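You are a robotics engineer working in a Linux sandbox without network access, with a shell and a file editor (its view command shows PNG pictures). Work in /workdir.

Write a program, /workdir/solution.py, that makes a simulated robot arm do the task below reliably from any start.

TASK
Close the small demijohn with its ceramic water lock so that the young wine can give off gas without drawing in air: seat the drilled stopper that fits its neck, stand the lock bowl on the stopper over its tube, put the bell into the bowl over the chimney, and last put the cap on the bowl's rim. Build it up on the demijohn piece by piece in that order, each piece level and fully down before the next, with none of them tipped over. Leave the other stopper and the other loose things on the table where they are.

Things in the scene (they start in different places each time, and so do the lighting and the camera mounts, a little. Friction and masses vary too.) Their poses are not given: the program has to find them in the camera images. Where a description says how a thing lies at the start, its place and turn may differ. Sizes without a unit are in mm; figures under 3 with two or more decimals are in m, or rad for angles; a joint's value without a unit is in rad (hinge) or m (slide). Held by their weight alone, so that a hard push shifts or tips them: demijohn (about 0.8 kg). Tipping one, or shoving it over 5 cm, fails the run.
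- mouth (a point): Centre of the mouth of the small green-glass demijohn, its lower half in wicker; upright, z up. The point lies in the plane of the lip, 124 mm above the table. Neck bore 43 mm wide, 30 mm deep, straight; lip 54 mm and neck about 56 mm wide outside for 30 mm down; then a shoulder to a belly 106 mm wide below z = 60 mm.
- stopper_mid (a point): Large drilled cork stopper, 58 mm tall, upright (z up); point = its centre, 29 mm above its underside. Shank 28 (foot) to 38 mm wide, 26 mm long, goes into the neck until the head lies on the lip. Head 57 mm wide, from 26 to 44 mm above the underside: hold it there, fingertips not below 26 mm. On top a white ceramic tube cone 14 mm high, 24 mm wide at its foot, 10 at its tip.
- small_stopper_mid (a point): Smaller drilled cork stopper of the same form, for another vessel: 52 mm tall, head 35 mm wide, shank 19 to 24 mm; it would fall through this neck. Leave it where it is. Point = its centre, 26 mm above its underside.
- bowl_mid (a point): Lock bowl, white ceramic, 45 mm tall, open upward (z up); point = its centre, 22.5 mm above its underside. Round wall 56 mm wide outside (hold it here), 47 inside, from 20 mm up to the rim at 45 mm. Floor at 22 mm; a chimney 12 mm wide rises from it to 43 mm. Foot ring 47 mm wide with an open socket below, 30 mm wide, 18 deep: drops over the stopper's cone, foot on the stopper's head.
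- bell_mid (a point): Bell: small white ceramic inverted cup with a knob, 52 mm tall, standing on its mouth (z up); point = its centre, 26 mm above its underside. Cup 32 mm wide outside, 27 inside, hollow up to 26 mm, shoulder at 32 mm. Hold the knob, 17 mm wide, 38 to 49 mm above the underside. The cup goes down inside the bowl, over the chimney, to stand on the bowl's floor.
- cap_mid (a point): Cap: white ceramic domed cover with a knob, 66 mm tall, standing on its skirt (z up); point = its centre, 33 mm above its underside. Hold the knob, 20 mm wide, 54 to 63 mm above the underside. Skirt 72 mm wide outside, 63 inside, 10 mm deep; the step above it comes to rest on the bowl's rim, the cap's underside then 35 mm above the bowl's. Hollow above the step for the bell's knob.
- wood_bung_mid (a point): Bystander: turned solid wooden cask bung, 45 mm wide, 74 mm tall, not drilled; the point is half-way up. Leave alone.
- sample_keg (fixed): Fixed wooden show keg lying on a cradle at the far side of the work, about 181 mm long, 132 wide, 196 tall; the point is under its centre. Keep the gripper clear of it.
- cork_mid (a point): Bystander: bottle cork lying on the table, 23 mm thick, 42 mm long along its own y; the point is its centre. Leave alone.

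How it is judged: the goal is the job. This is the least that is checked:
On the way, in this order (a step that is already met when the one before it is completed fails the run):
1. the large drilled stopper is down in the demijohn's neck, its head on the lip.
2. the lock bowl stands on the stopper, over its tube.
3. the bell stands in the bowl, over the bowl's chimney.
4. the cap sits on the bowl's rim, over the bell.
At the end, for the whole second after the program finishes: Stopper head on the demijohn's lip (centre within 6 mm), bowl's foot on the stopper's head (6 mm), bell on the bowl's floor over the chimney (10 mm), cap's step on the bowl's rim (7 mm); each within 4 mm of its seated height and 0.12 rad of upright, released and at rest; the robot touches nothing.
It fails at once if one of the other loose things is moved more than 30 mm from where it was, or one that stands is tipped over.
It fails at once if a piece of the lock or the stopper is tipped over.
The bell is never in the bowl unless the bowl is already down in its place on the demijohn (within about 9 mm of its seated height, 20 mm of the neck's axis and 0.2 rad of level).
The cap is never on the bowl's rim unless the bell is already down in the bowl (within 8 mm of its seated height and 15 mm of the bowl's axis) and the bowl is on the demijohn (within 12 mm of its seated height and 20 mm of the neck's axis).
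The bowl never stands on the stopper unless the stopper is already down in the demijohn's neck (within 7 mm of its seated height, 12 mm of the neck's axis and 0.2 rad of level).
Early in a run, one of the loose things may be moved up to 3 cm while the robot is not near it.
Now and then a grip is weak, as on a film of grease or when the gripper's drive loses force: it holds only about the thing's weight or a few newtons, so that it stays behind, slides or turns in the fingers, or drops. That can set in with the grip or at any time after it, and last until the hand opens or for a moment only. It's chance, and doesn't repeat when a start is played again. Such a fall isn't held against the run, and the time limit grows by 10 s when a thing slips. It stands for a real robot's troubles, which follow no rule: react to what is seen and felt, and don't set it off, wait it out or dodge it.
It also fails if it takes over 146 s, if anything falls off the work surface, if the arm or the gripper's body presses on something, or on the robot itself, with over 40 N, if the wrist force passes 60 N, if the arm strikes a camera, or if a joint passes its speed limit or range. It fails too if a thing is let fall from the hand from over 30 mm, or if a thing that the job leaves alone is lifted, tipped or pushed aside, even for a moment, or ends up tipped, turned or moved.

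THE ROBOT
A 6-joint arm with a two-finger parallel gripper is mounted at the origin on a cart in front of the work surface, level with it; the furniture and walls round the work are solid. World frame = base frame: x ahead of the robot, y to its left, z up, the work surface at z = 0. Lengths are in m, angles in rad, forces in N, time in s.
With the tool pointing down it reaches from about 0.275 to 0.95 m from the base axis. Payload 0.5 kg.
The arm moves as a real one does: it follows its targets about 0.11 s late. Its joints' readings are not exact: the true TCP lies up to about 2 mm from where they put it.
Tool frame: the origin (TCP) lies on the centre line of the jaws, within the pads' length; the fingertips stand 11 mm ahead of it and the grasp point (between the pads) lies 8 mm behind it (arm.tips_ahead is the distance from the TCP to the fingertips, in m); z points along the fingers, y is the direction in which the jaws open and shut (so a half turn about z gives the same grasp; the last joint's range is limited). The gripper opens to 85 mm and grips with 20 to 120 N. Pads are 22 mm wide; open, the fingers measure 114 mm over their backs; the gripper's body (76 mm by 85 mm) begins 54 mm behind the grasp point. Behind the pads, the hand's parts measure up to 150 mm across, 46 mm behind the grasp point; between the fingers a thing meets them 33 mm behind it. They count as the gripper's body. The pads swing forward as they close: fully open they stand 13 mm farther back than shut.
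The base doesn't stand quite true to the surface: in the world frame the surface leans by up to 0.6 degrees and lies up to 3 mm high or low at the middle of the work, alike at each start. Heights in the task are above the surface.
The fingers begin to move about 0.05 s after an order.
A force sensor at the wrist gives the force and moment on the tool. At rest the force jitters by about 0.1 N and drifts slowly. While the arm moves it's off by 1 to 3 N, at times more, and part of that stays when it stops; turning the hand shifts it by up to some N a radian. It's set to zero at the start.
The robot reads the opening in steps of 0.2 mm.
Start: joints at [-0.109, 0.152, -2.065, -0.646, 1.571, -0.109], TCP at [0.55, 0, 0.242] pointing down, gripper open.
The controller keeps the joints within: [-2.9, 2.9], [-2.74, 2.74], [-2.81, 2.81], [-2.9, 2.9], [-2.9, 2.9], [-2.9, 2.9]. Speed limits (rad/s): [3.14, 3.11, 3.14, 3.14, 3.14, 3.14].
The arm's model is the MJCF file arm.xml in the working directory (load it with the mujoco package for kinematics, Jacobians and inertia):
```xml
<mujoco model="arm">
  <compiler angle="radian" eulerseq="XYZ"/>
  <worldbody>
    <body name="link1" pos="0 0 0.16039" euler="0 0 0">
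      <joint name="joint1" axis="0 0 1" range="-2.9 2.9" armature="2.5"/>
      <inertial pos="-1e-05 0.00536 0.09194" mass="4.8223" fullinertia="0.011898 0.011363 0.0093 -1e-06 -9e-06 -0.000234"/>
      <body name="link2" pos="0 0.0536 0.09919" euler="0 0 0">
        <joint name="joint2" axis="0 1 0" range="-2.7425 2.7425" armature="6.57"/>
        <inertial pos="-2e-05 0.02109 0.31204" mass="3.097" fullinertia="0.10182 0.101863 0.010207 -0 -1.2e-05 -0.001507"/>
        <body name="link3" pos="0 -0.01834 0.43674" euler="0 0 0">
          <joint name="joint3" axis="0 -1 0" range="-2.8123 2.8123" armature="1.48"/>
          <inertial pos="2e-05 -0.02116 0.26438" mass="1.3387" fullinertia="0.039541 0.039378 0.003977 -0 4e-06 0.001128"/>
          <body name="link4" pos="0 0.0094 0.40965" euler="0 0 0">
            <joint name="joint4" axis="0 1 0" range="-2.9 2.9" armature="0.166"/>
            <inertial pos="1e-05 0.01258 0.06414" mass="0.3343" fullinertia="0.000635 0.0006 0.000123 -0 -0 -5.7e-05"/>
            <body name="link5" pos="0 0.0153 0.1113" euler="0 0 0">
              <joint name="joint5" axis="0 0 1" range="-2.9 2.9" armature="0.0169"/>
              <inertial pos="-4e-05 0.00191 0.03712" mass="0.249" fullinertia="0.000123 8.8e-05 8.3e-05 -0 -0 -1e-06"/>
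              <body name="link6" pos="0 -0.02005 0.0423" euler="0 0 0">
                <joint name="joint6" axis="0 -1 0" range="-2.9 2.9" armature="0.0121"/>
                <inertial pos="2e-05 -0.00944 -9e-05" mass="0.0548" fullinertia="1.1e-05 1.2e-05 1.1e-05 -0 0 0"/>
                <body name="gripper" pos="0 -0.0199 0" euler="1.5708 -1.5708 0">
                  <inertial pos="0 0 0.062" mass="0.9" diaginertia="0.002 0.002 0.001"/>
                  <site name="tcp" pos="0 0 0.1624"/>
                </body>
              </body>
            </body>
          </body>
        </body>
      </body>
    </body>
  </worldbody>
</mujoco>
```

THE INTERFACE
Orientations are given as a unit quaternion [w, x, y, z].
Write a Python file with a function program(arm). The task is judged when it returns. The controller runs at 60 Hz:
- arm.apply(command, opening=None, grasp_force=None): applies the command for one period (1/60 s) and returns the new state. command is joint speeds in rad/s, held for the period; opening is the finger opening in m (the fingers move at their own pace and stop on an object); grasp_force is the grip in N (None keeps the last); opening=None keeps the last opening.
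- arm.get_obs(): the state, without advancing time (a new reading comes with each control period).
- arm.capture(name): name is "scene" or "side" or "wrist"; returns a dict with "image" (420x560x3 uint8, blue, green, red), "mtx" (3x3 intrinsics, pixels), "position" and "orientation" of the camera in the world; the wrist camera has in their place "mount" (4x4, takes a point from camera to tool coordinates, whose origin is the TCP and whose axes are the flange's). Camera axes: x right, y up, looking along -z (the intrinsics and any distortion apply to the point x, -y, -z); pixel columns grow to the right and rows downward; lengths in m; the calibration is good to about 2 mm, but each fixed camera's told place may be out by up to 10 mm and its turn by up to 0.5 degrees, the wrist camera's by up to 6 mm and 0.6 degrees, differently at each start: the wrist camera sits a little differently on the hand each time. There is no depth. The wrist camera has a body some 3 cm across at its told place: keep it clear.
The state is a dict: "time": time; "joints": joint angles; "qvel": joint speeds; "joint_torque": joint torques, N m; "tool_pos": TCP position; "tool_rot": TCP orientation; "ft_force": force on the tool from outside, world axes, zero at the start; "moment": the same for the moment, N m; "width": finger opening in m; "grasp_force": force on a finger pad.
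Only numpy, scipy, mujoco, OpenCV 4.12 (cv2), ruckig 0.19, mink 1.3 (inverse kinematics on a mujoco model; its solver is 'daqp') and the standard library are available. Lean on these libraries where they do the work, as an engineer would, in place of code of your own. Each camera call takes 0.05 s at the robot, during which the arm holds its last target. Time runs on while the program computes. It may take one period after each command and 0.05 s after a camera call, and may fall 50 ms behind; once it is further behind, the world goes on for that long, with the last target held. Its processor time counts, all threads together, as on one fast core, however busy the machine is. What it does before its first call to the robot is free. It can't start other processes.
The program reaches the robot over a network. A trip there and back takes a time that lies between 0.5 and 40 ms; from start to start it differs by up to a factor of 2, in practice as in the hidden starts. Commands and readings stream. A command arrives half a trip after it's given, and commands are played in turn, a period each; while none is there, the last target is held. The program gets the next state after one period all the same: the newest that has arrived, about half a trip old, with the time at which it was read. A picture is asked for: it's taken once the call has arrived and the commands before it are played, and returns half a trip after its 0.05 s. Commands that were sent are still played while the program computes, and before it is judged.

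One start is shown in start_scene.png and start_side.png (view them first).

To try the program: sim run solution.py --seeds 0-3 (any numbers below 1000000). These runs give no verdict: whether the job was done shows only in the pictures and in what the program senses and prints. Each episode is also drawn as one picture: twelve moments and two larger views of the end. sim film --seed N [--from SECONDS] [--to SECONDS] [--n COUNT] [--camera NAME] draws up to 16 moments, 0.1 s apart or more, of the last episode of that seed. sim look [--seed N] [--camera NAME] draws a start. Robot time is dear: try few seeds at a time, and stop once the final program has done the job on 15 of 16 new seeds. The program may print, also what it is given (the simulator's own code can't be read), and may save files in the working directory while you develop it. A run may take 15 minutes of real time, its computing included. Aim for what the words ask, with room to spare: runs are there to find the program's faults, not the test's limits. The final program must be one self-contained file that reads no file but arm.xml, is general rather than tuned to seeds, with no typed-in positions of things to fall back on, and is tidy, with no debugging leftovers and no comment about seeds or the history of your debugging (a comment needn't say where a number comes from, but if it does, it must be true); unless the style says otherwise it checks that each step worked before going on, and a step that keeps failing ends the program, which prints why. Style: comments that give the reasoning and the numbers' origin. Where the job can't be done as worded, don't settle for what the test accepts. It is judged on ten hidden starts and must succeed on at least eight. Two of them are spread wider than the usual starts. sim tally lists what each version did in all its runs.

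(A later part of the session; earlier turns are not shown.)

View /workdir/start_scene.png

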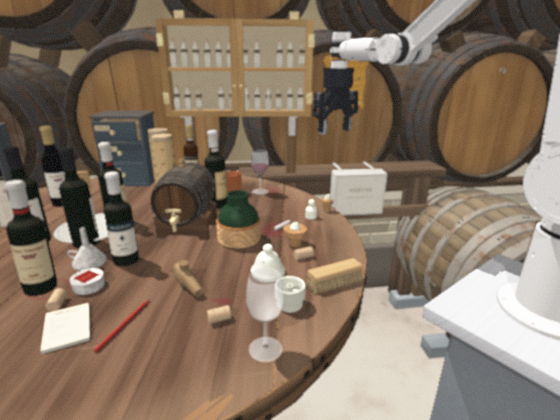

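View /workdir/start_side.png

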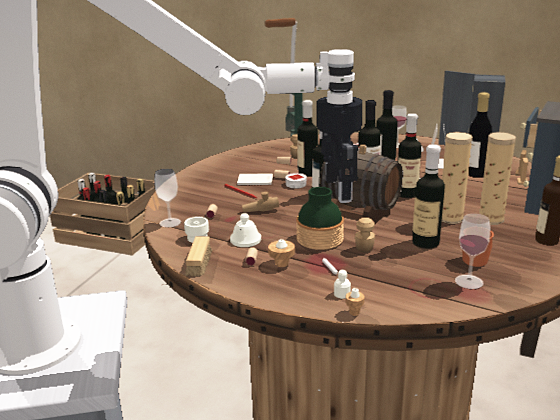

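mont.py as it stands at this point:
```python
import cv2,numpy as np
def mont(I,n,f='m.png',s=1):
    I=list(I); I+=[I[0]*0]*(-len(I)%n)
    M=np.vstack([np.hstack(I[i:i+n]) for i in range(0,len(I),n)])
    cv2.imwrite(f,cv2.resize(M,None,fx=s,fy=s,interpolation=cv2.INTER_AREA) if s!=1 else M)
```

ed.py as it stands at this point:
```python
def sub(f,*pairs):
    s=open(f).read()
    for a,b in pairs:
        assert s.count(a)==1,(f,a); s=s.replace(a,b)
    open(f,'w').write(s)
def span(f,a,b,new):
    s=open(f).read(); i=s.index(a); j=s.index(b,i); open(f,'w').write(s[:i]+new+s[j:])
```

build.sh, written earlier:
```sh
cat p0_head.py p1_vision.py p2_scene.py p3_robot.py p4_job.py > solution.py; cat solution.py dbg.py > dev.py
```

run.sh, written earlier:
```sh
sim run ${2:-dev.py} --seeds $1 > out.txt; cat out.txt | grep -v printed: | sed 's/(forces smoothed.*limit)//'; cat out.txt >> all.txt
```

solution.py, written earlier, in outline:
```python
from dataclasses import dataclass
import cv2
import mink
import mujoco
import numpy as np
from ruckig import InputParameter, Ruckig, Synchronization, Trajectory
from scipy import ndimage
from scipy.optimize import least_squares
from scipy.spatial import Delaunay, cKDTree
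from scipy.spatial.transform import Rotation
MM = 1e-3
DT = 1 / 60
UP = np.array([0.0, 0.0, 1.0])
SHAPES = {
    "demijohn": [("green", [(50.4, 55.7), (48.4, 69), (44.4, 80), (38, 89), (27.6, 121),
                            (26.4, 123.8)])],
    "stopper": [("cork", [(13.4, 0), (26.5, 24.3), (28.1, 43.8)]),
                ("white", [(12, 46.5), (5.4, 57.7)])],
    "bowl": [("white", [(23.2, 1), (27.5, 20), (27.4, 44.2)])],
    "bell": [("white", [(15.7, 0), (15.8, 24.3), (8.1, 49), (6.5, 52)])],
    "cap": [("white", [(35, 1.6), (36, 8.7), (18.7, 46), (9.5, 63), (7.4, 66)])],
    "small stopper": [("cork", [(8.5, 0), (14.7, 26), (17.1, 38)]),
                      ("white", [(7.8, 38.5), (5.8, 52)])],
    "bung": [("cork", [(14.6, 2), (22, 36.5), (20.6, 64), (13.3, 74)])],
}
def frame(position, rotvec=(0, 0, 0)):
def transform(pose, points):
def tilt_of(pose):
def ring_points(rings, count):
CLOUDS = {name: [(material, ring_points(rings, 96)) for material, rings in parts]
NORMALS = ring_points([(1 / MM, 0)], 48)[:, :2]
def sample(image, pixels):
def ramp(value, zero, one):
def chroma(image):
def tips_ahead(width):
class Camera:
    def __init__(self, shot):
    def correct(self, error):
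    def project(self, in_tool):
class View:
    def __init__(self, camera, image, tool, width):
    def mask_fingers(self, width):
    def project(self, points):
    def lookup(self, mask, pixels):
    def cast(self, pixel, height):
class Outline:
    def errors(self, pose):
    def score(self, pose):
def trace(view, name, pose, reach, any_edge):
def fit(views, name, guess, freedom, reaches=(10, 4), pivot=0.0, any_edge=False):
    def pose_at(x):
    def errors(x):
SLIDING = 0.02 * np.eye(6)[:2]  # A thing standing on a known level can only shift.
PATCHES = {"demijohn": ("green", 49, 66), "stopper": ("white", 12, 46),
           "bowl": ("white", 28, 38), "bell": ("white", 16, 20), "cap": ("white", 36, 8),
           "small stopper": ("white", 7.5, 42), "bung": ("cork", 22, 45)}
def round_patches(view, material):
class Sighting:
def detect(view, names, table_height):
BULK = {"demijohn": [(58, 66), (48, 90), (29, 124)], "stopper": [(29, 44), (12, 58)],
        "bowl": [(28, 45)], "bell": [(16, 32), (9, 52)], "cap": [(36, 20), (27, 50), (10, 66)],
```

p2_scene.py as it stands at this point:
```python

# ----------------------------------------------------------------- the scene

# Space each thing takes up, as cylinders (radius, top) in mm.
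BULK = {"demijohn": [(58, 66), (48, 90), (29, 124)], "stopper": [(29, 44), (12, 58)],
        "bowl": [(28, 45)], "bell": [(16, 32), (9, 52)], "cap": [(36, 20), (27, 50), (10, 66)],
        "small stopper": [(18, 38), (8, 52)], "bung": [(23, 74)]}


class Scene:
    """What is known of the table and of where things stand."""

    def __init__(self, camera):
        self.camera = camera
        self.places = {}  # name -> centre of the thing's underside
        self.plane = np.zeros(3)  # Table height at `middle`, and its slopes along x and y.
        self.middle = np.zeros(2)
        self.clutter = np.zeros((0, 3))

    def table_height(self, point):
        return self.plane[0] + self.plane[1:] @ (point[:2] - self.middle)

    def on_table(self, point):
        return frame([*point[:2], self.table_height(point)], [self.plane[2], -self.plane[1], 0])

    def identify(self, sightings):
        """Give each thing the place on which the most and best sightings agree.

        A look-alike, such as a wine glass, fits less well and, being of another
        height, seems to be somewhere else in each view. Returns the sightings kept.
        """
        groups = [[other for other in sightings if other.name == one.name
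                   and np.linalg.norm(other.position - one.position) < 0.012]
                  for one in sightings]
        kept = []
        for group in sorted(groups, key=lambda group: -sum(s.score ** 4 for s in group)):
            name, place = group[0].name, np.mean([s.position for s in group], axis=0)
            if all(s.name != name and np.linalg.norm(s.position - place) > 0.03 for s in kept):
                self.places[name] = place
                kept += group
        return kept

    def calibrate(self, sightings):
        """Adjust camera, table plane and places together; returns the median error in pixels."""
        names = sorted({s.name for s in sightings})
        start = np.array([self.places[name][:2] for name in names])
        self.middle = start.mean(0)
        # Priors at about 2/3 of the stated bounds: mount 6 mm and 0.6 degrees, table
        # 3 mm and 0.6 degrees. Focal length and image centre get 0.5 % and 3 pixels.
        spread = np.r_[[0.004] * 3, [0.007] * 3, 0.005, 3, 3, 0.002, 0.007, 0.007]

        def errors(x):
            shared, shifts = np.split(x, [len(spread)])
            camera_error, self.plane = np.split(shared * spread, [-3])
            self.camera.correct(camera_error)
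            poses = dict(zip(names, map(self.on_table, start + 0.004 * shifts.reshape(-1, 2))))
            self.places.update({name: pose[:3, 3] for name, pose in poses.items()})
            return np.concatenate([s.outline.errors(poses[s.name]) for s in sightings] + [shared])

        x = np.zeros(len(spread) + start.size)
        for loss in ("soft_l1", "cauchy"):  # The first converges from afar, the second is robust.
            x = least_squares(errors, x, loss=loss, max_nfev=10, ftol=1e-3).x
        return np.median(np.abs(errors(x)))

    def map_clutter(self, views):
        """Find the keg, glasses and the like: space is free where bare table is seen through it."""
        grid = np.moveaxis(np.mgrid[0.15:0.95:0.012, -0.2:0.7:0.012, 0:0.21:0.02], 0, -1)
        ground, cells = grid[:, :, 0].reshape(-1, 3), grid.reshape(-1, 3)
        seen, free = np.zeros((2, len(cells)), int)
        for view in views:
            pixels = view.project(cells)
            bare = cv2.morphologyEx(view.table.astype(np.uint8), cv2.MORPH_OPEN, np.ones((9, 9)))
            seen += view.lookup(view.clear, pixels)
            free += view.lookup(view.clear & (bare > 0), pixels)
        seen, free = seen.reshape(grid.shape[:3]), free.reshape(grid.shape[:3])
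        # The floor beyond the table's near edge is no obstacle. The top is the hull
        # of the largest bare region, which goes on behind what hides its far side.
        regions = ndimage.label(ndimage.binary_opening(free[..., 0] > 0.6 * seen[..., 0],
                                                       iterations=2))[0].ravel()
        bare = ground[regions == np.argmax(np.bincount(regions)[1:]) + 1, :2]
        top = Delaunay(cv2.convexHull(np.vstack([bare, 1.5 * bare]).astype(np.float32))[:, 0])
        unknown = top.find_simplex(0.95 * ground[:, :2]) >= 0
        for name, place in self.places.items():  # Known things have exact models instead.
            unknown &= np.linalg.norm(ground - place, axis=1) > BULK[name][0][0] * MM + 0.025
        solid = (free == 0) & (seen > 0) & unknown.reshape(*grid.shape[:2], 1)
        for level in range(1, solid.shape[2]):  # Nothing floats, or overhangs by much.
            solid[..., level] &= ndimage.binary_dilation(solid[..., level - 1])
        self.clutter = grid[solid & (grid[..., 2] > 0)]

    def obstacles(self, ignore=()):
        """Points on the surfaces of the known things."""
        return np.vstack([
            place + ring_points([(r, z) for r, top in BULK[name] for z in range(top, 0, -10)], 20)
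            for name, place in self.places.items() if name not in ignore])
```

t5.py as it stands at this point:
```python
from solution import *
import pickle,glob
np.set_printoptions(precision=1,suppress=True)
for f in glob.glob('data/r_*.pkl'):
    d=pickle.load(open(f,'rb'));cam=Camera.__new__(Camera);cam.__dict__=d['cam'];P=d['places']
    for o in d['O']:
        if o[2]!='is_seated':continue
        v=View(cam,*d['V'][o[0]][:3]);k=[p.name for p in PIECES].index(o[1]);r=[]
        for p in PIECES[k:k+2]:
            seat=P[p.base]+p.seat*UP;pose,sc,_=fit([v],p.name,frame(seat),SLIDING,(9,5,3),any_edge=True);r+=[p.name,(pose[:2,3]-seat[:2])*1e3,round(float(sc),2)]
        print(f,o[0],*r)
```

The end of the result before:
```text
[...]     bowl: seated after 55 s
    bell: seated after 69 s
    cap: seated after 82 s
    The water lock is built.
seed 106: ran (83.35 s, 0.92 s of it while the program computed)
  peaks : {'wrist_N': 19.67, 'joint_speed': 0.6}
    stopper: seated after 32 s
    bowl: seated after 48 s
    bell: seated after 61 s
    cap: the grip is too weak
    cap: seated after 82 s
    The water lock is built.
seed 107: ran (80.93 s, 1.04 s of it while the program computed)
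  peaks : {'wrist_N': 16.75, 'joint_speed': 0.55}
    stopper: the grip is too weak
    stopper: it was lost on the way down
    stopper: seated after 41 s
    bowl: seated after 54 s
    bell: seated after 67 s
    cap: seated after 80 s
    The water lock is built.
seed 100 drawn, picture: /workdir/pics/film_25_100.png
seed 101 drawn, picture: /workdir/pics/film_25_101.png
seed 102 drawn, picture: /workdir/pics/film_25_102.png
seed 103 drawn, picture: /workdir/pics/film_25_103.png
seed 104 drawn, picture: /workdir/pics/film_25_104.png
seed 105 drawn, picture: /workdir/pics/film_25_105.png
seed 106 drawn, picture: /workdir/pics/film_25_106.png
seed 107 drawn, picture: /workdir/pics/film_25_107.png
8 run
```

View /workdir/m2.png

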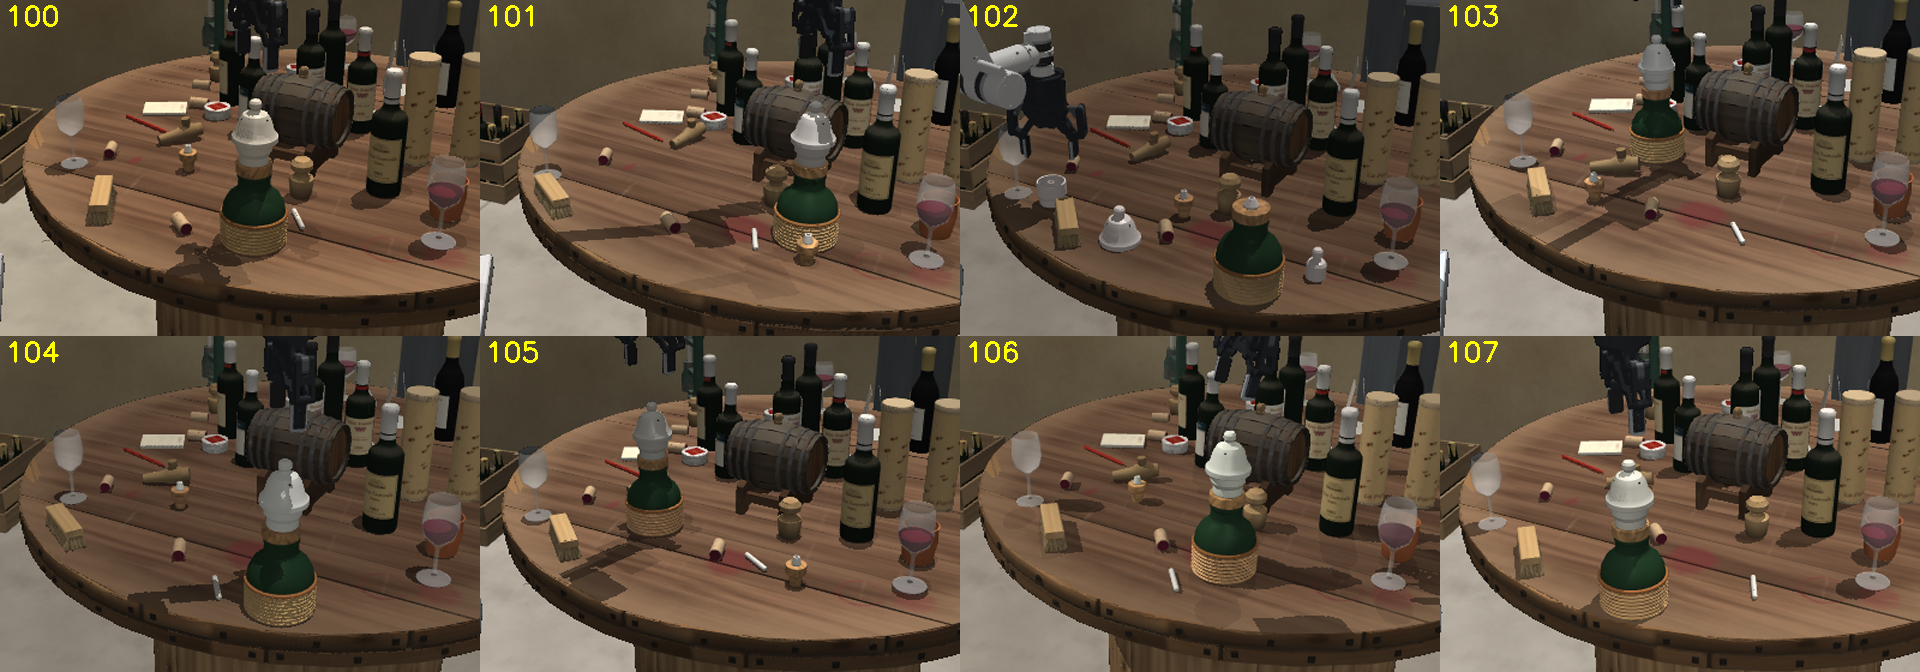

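```bash
cd /workdir; (cat dev.py; echo "Job.run=Job.survey") > sv.py; sh run.sh 102 sv.py; R=$(grep -o 'data/r_[0-9]*' out.txt); cat > t8.py <<'E'
from solution import *
import pickle,sys,types;from mont import *
O=[]
for r in sys.argv[1:]:
    d=pickle.load(open(r+'.pkl','rb'));cam=Camera.__new__(Camera);cam.__dict__=d['cam'];cam.correct(np.zeros(9));V=[View(cam,*v[:3]) for v in d['V'][:11]]
    sc=Scene(cam);sc.calibrate(sc.identify([s for v in V for s in detect(v,SHAPES,sc.table_height)]));sc.map_clutter(V)
    if not O: mont([x for v in V[3:6] for x in (v.image.astype('u1'),np.dstack([v.table*255]*3).astype('u1'))],2,'m2.png',.8)
    vv,uu=np.mgrid[:720,:800];P=np.c_[.88-vv.ravel()/1e3,.65-uu.ravel()/1e3,0*uu.ravel()]
    acc=np.zeros((720,800,3));n=np.zeros((720,800,1))+1e-6
    for v in V:
        px=v.project(P);m=v.lookup(v.clear,px).reshape(720,800,1);acc+=sample(v.image,px.reshape(720,800,2))*m;n+=m
    im=(acc/n).astype('u1');f=lambda p:(int(650-p[1]*1e3),int(880-p[0]*1e3))
    for p in sc.clutter: cv2.circle(im,f(p),3,cv2.applyColorMap(np.uint8([[p[2]*1200]]),cv2.COLORMAP_TURBO)[0,0].tolist(),-1)
    j=Job.__new__(Job);j.scene=sc;j.robot=Robot.__new__(Robot);j.robot.camera=cam
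    for p in PIECES:
        g=j.plan_grip(p);c,rad=j.robot.spheres(g,p.width+FINGER_GAP)
        print(r,p.name,round(g[3]-bearing(g),2),g[4],[round(1e3*(cKDTree(Q).query(c)[0]-rad).min()) for Q in (sc.obstacles([p.name]),sc.clutter)])
        for a,b in zip(c,rad): cv2.circle(im,f(a),int(b*1e3),(255,255,0))
        sc.places[p.name]=j.seat_of(p)
    O.append(im)
mont(O,min(3,len(O)),s=1 if len(O)<3 else .8)
E
python t8.py $R; sim film --seed 102 --help >/dev/null
```

View /workdir/m.png

View /workdir/m2.png

View /workdir/pics/film_25_102.png

```text
seed 102: ran (19.49 s, 0.68 s of it while the program computed)
  peaks : {'wrist_N': 1.3, 'joint_speed': 0.54}
    17.9 The water lock is built.
    data/r_33404
seed 102 drawn, picture: /workdir/pics/film_26_102.png
1 run
data/r_33404 stopper 0.0 0.0 [102, 60]
data/r_33404 bowl 0.4 0.0 [113, 32]
data/r_33404 bell 0.0 0.24 [25, 20]
data/r_33404 cap 0.0 0.0 [113, 57]
```

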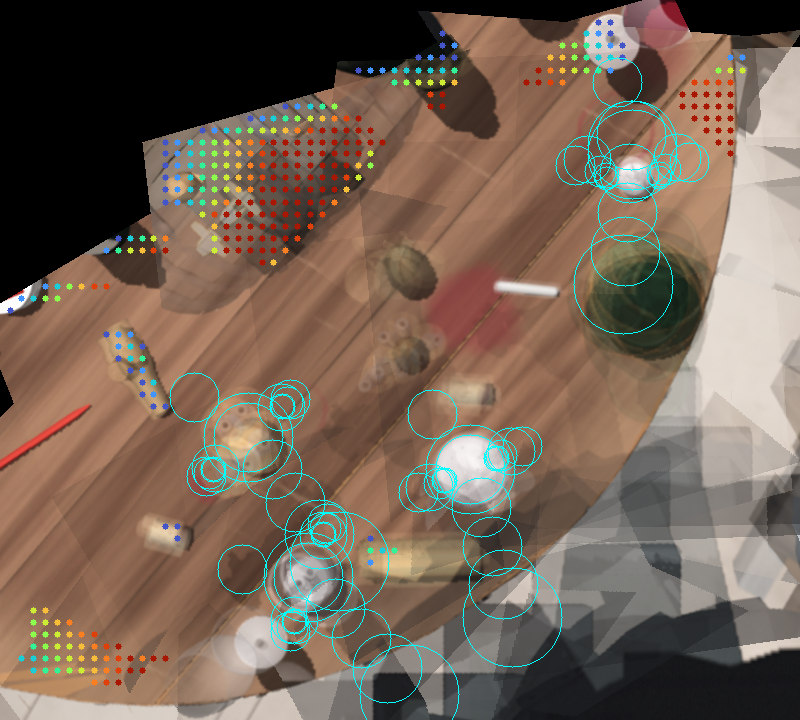

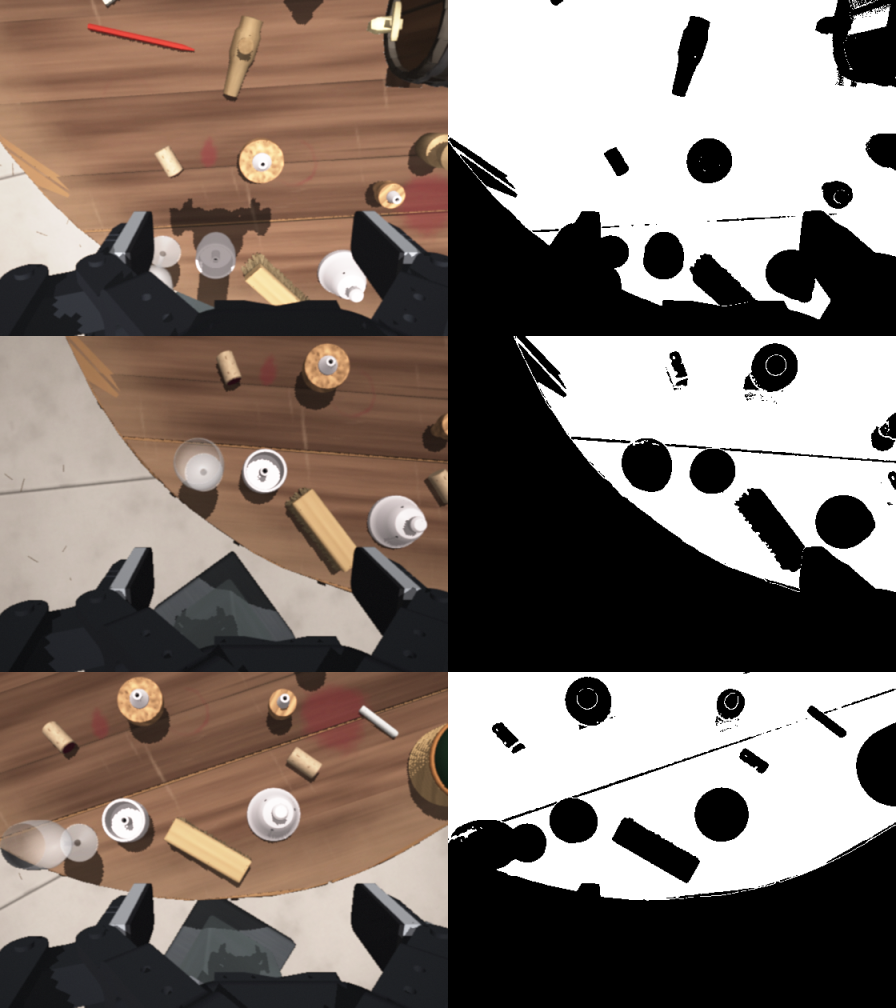

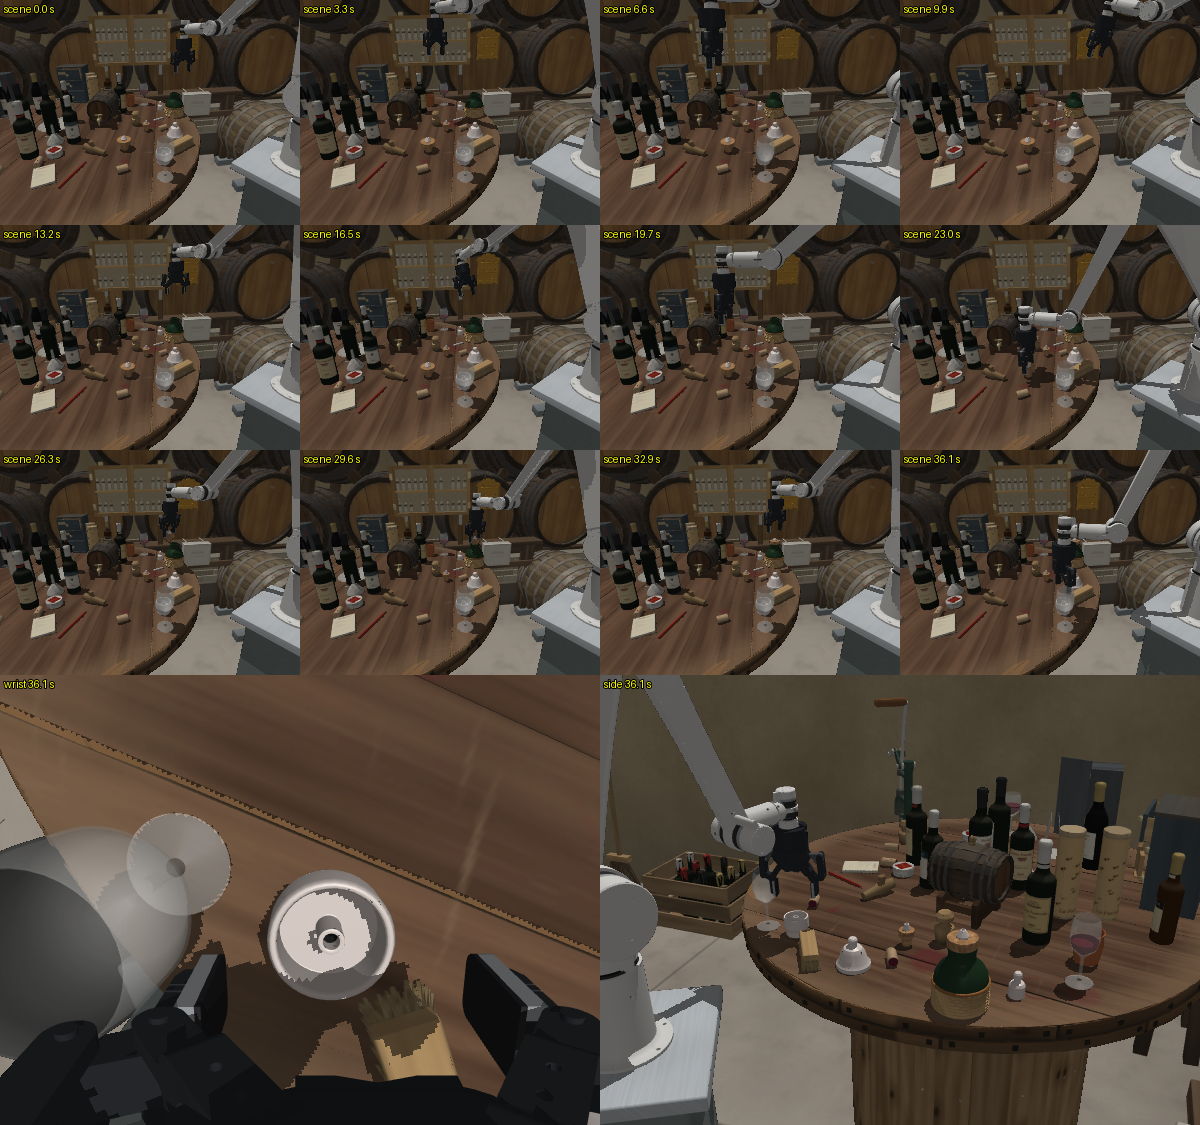

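```bash
cd /workdir; python - <<'E'
from ed import *
span('p2_scene.py','    def map_clutter','    def obstacles','''    def map_clutter(self, views):
        """Find the keg, glasses and the like: space is free where bare table is seen through it."""
        grid = np.moveaxis(np.mgrid[0.1:0.95:0.008, -0.2:0.7:0.008, 0:0.21:0.02], 0, -1)
        ground, cells = grid[:, :, 0, :2], grid.reshape(-1, 3)
        seen, free = np.zeros((2, len(cells)), int)
        for view in views:
            pixels = view.project(cells)
            bare = cv2.morphologyEx(view.table.astype(np.uint8), cv2.MORPH_OPEN, np.ones((9, 9)))
            bare = cv2.morphologyEx(bare, cv2.MORPH_CLOSE, np.ones((7, 7)))  # The planks' seams.
            seen += view.lookup(view.clear, pixels)
            free += view.lookup(view.clear & (bare > 0), pixels)
        seen, free = seen.reshape(grid.shape[:3]), free.reshape(grid.shape[:3])
        solid = (free == 0) & (seen > 0)
        # The floor beyond the table's near edge is no obstacle. The top is the hull
        # of the largest bare region, and goes on behind what hides its far side.
        regions = ndimage.label(free[..., 0] > 0.4 * seen[..., 0])[0]
        bare = ground[regions == np.argmax(np.bincount(regions.ravel())[1:]) + 1]
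        top = Delaunay(cv2.convexHull(np.vstack([bare, 1.5 * bare]).astype(np.float32))[:, 0])
        unknown = top.find_simplex(ground) >= 0
        for name, place in self.places.items():  # Known things have exact models instead.
            unknown &= np.linalg.norm(ground - place[:2], axis=2) > BULK[name][0][0] * MM + 0.012
        # Slivers along the table's edge or around known things are not footprints.
        # A thing may overhang its footprint a little, but nothing floats.
        footprints = ndimage.binary_opening(solid[..., 0] & unknown, np.ones((2, 2)))
        solid &= ndimage.binary_dilation(footprints, iterations=3, mask=unknown)[..., None]
        solid[..., 0] = footprints
        for level in range(1, solid.shape[2]):
            # A glass's thin stem is carved away, so the support may be 80 mm below.
            support = solid[..., max(0, level - 4):level].any(axis=2)
            solid[..., level] &= ndimage.binary_dilation(support)
        # Filled down to the table, since the hand comes from above.
        solid = np.logical_or.accumulate(solid[..., ::-1], axis=2)[..., ::-1]
        self.clutter = grid[solid & (grid[..., 2] > 0)]

''')
E
sh build.sh; python t8.py data/r_{33404,27126,57997,77663,27376,30332,98342,53707,42685}; python -c "
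import pickle,glob,numpy as np
for f in glob.glob('data/r_*.pkl'):
    L=pickle.load(open(f,'rb'))['L'];i=np.where((L[1:,14]==0)&(L[:-1,13]>15)&(L[1:,13]<=15))[0]
    for k in i: print(f,L[k,0],L[k-2:k+6,13].round(1))"
```

View /workdir/m.png

```text
data/r_33404 stopper 0.0 0.12 [104, 28]
data/r_33404 bowl -1.2 0.0 [126, 10]
data/r_33404 bell 0.0 0.24 [25, 37]
data/r_33404 cap 0.0 0.0 [113, 18]
data/r_27126 stopper 0.0 0.0 [56, 47]
data/r_27126 bowl 0.0 0.0 [97, 93]
data/r_27126 bell 0.0 0.0 [101, 32]
data/r_27126 cap 0.0 0.0 [35, 91]
data/r_57997 stopper -0.6 0.0 [31, 52]
data/r_57997 bowl -0.2 0.12 [67, 14]
data/r_57997 bell 0.0 0.0 [41, 53]
data/r_57997 cap 0.0 0.0 [39, 116]
data/r_77663 stopper -0.6 0.0 [32, 130]
data/r_77663 bowl -1.6 0.12 [108, 17]
data/r_77663 bell 0.2 0.0 [25, 13]
data/r_77663 cap 0.0 0.0 [52, 29]
data/r_27376 stopper 0.0 0.0 [64, 41]
data/r_27376 bowl 0.6 0.0 [26, 47]
data/r_27376 bell -1.0 0.24 [17, 31]
data/r_27376 cap 0.0 0.0 [38, 176]
data/r_30332 stopper -0.2 0.24 [39, 3]
data/r_30332 bowl 0.0 0.0 [38, 80]
data/r_30332 bell 0.0 0.0 [121, 79]
data/r_30332 cap 0.0 0.0 [34, 80]
data/r_98342 stopper -0.8 0.0 [24, 47]
data/r_98342 bowl 0.0 0.0 [79, 111]
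data/r_98342 bell 0.0 0.0 [118, 38]
data/r_98342 cap 0.0 0.0 [26, 35]
data/r_53707 stopper 0.0 0.0 [55, 107]
data/r_53707 bowl -0.2 0.24 [30, 21]
data/r_53707 bell 0.0 0.24 [121, 17]
data/r_53707 cap -0.2 0.12 [23, 23]
data/r_42685 stopper 0.0 0.0 [92, 116]
data/r_42685 bowl -1.0 0.0 [66, 22]
data/r_42685 bell -0.8 0.0 [38, 30]
data/r_42685 cap 0.0 0.0 [72, 30]
data/r_27126.pkl 58.7833 [31.1 31.1 15.2  8.8  7.9  4.6  4.4 32.3]
data/r_27376.pkl 23.5333 [29.3 16.6 16.4 13.9 13.8 13.2 13.1 12.9]
data/r_53707.pkl 50.3333 [31.2 31.2 15.3  8.2  6.1  2.   1.5  1.3]
```

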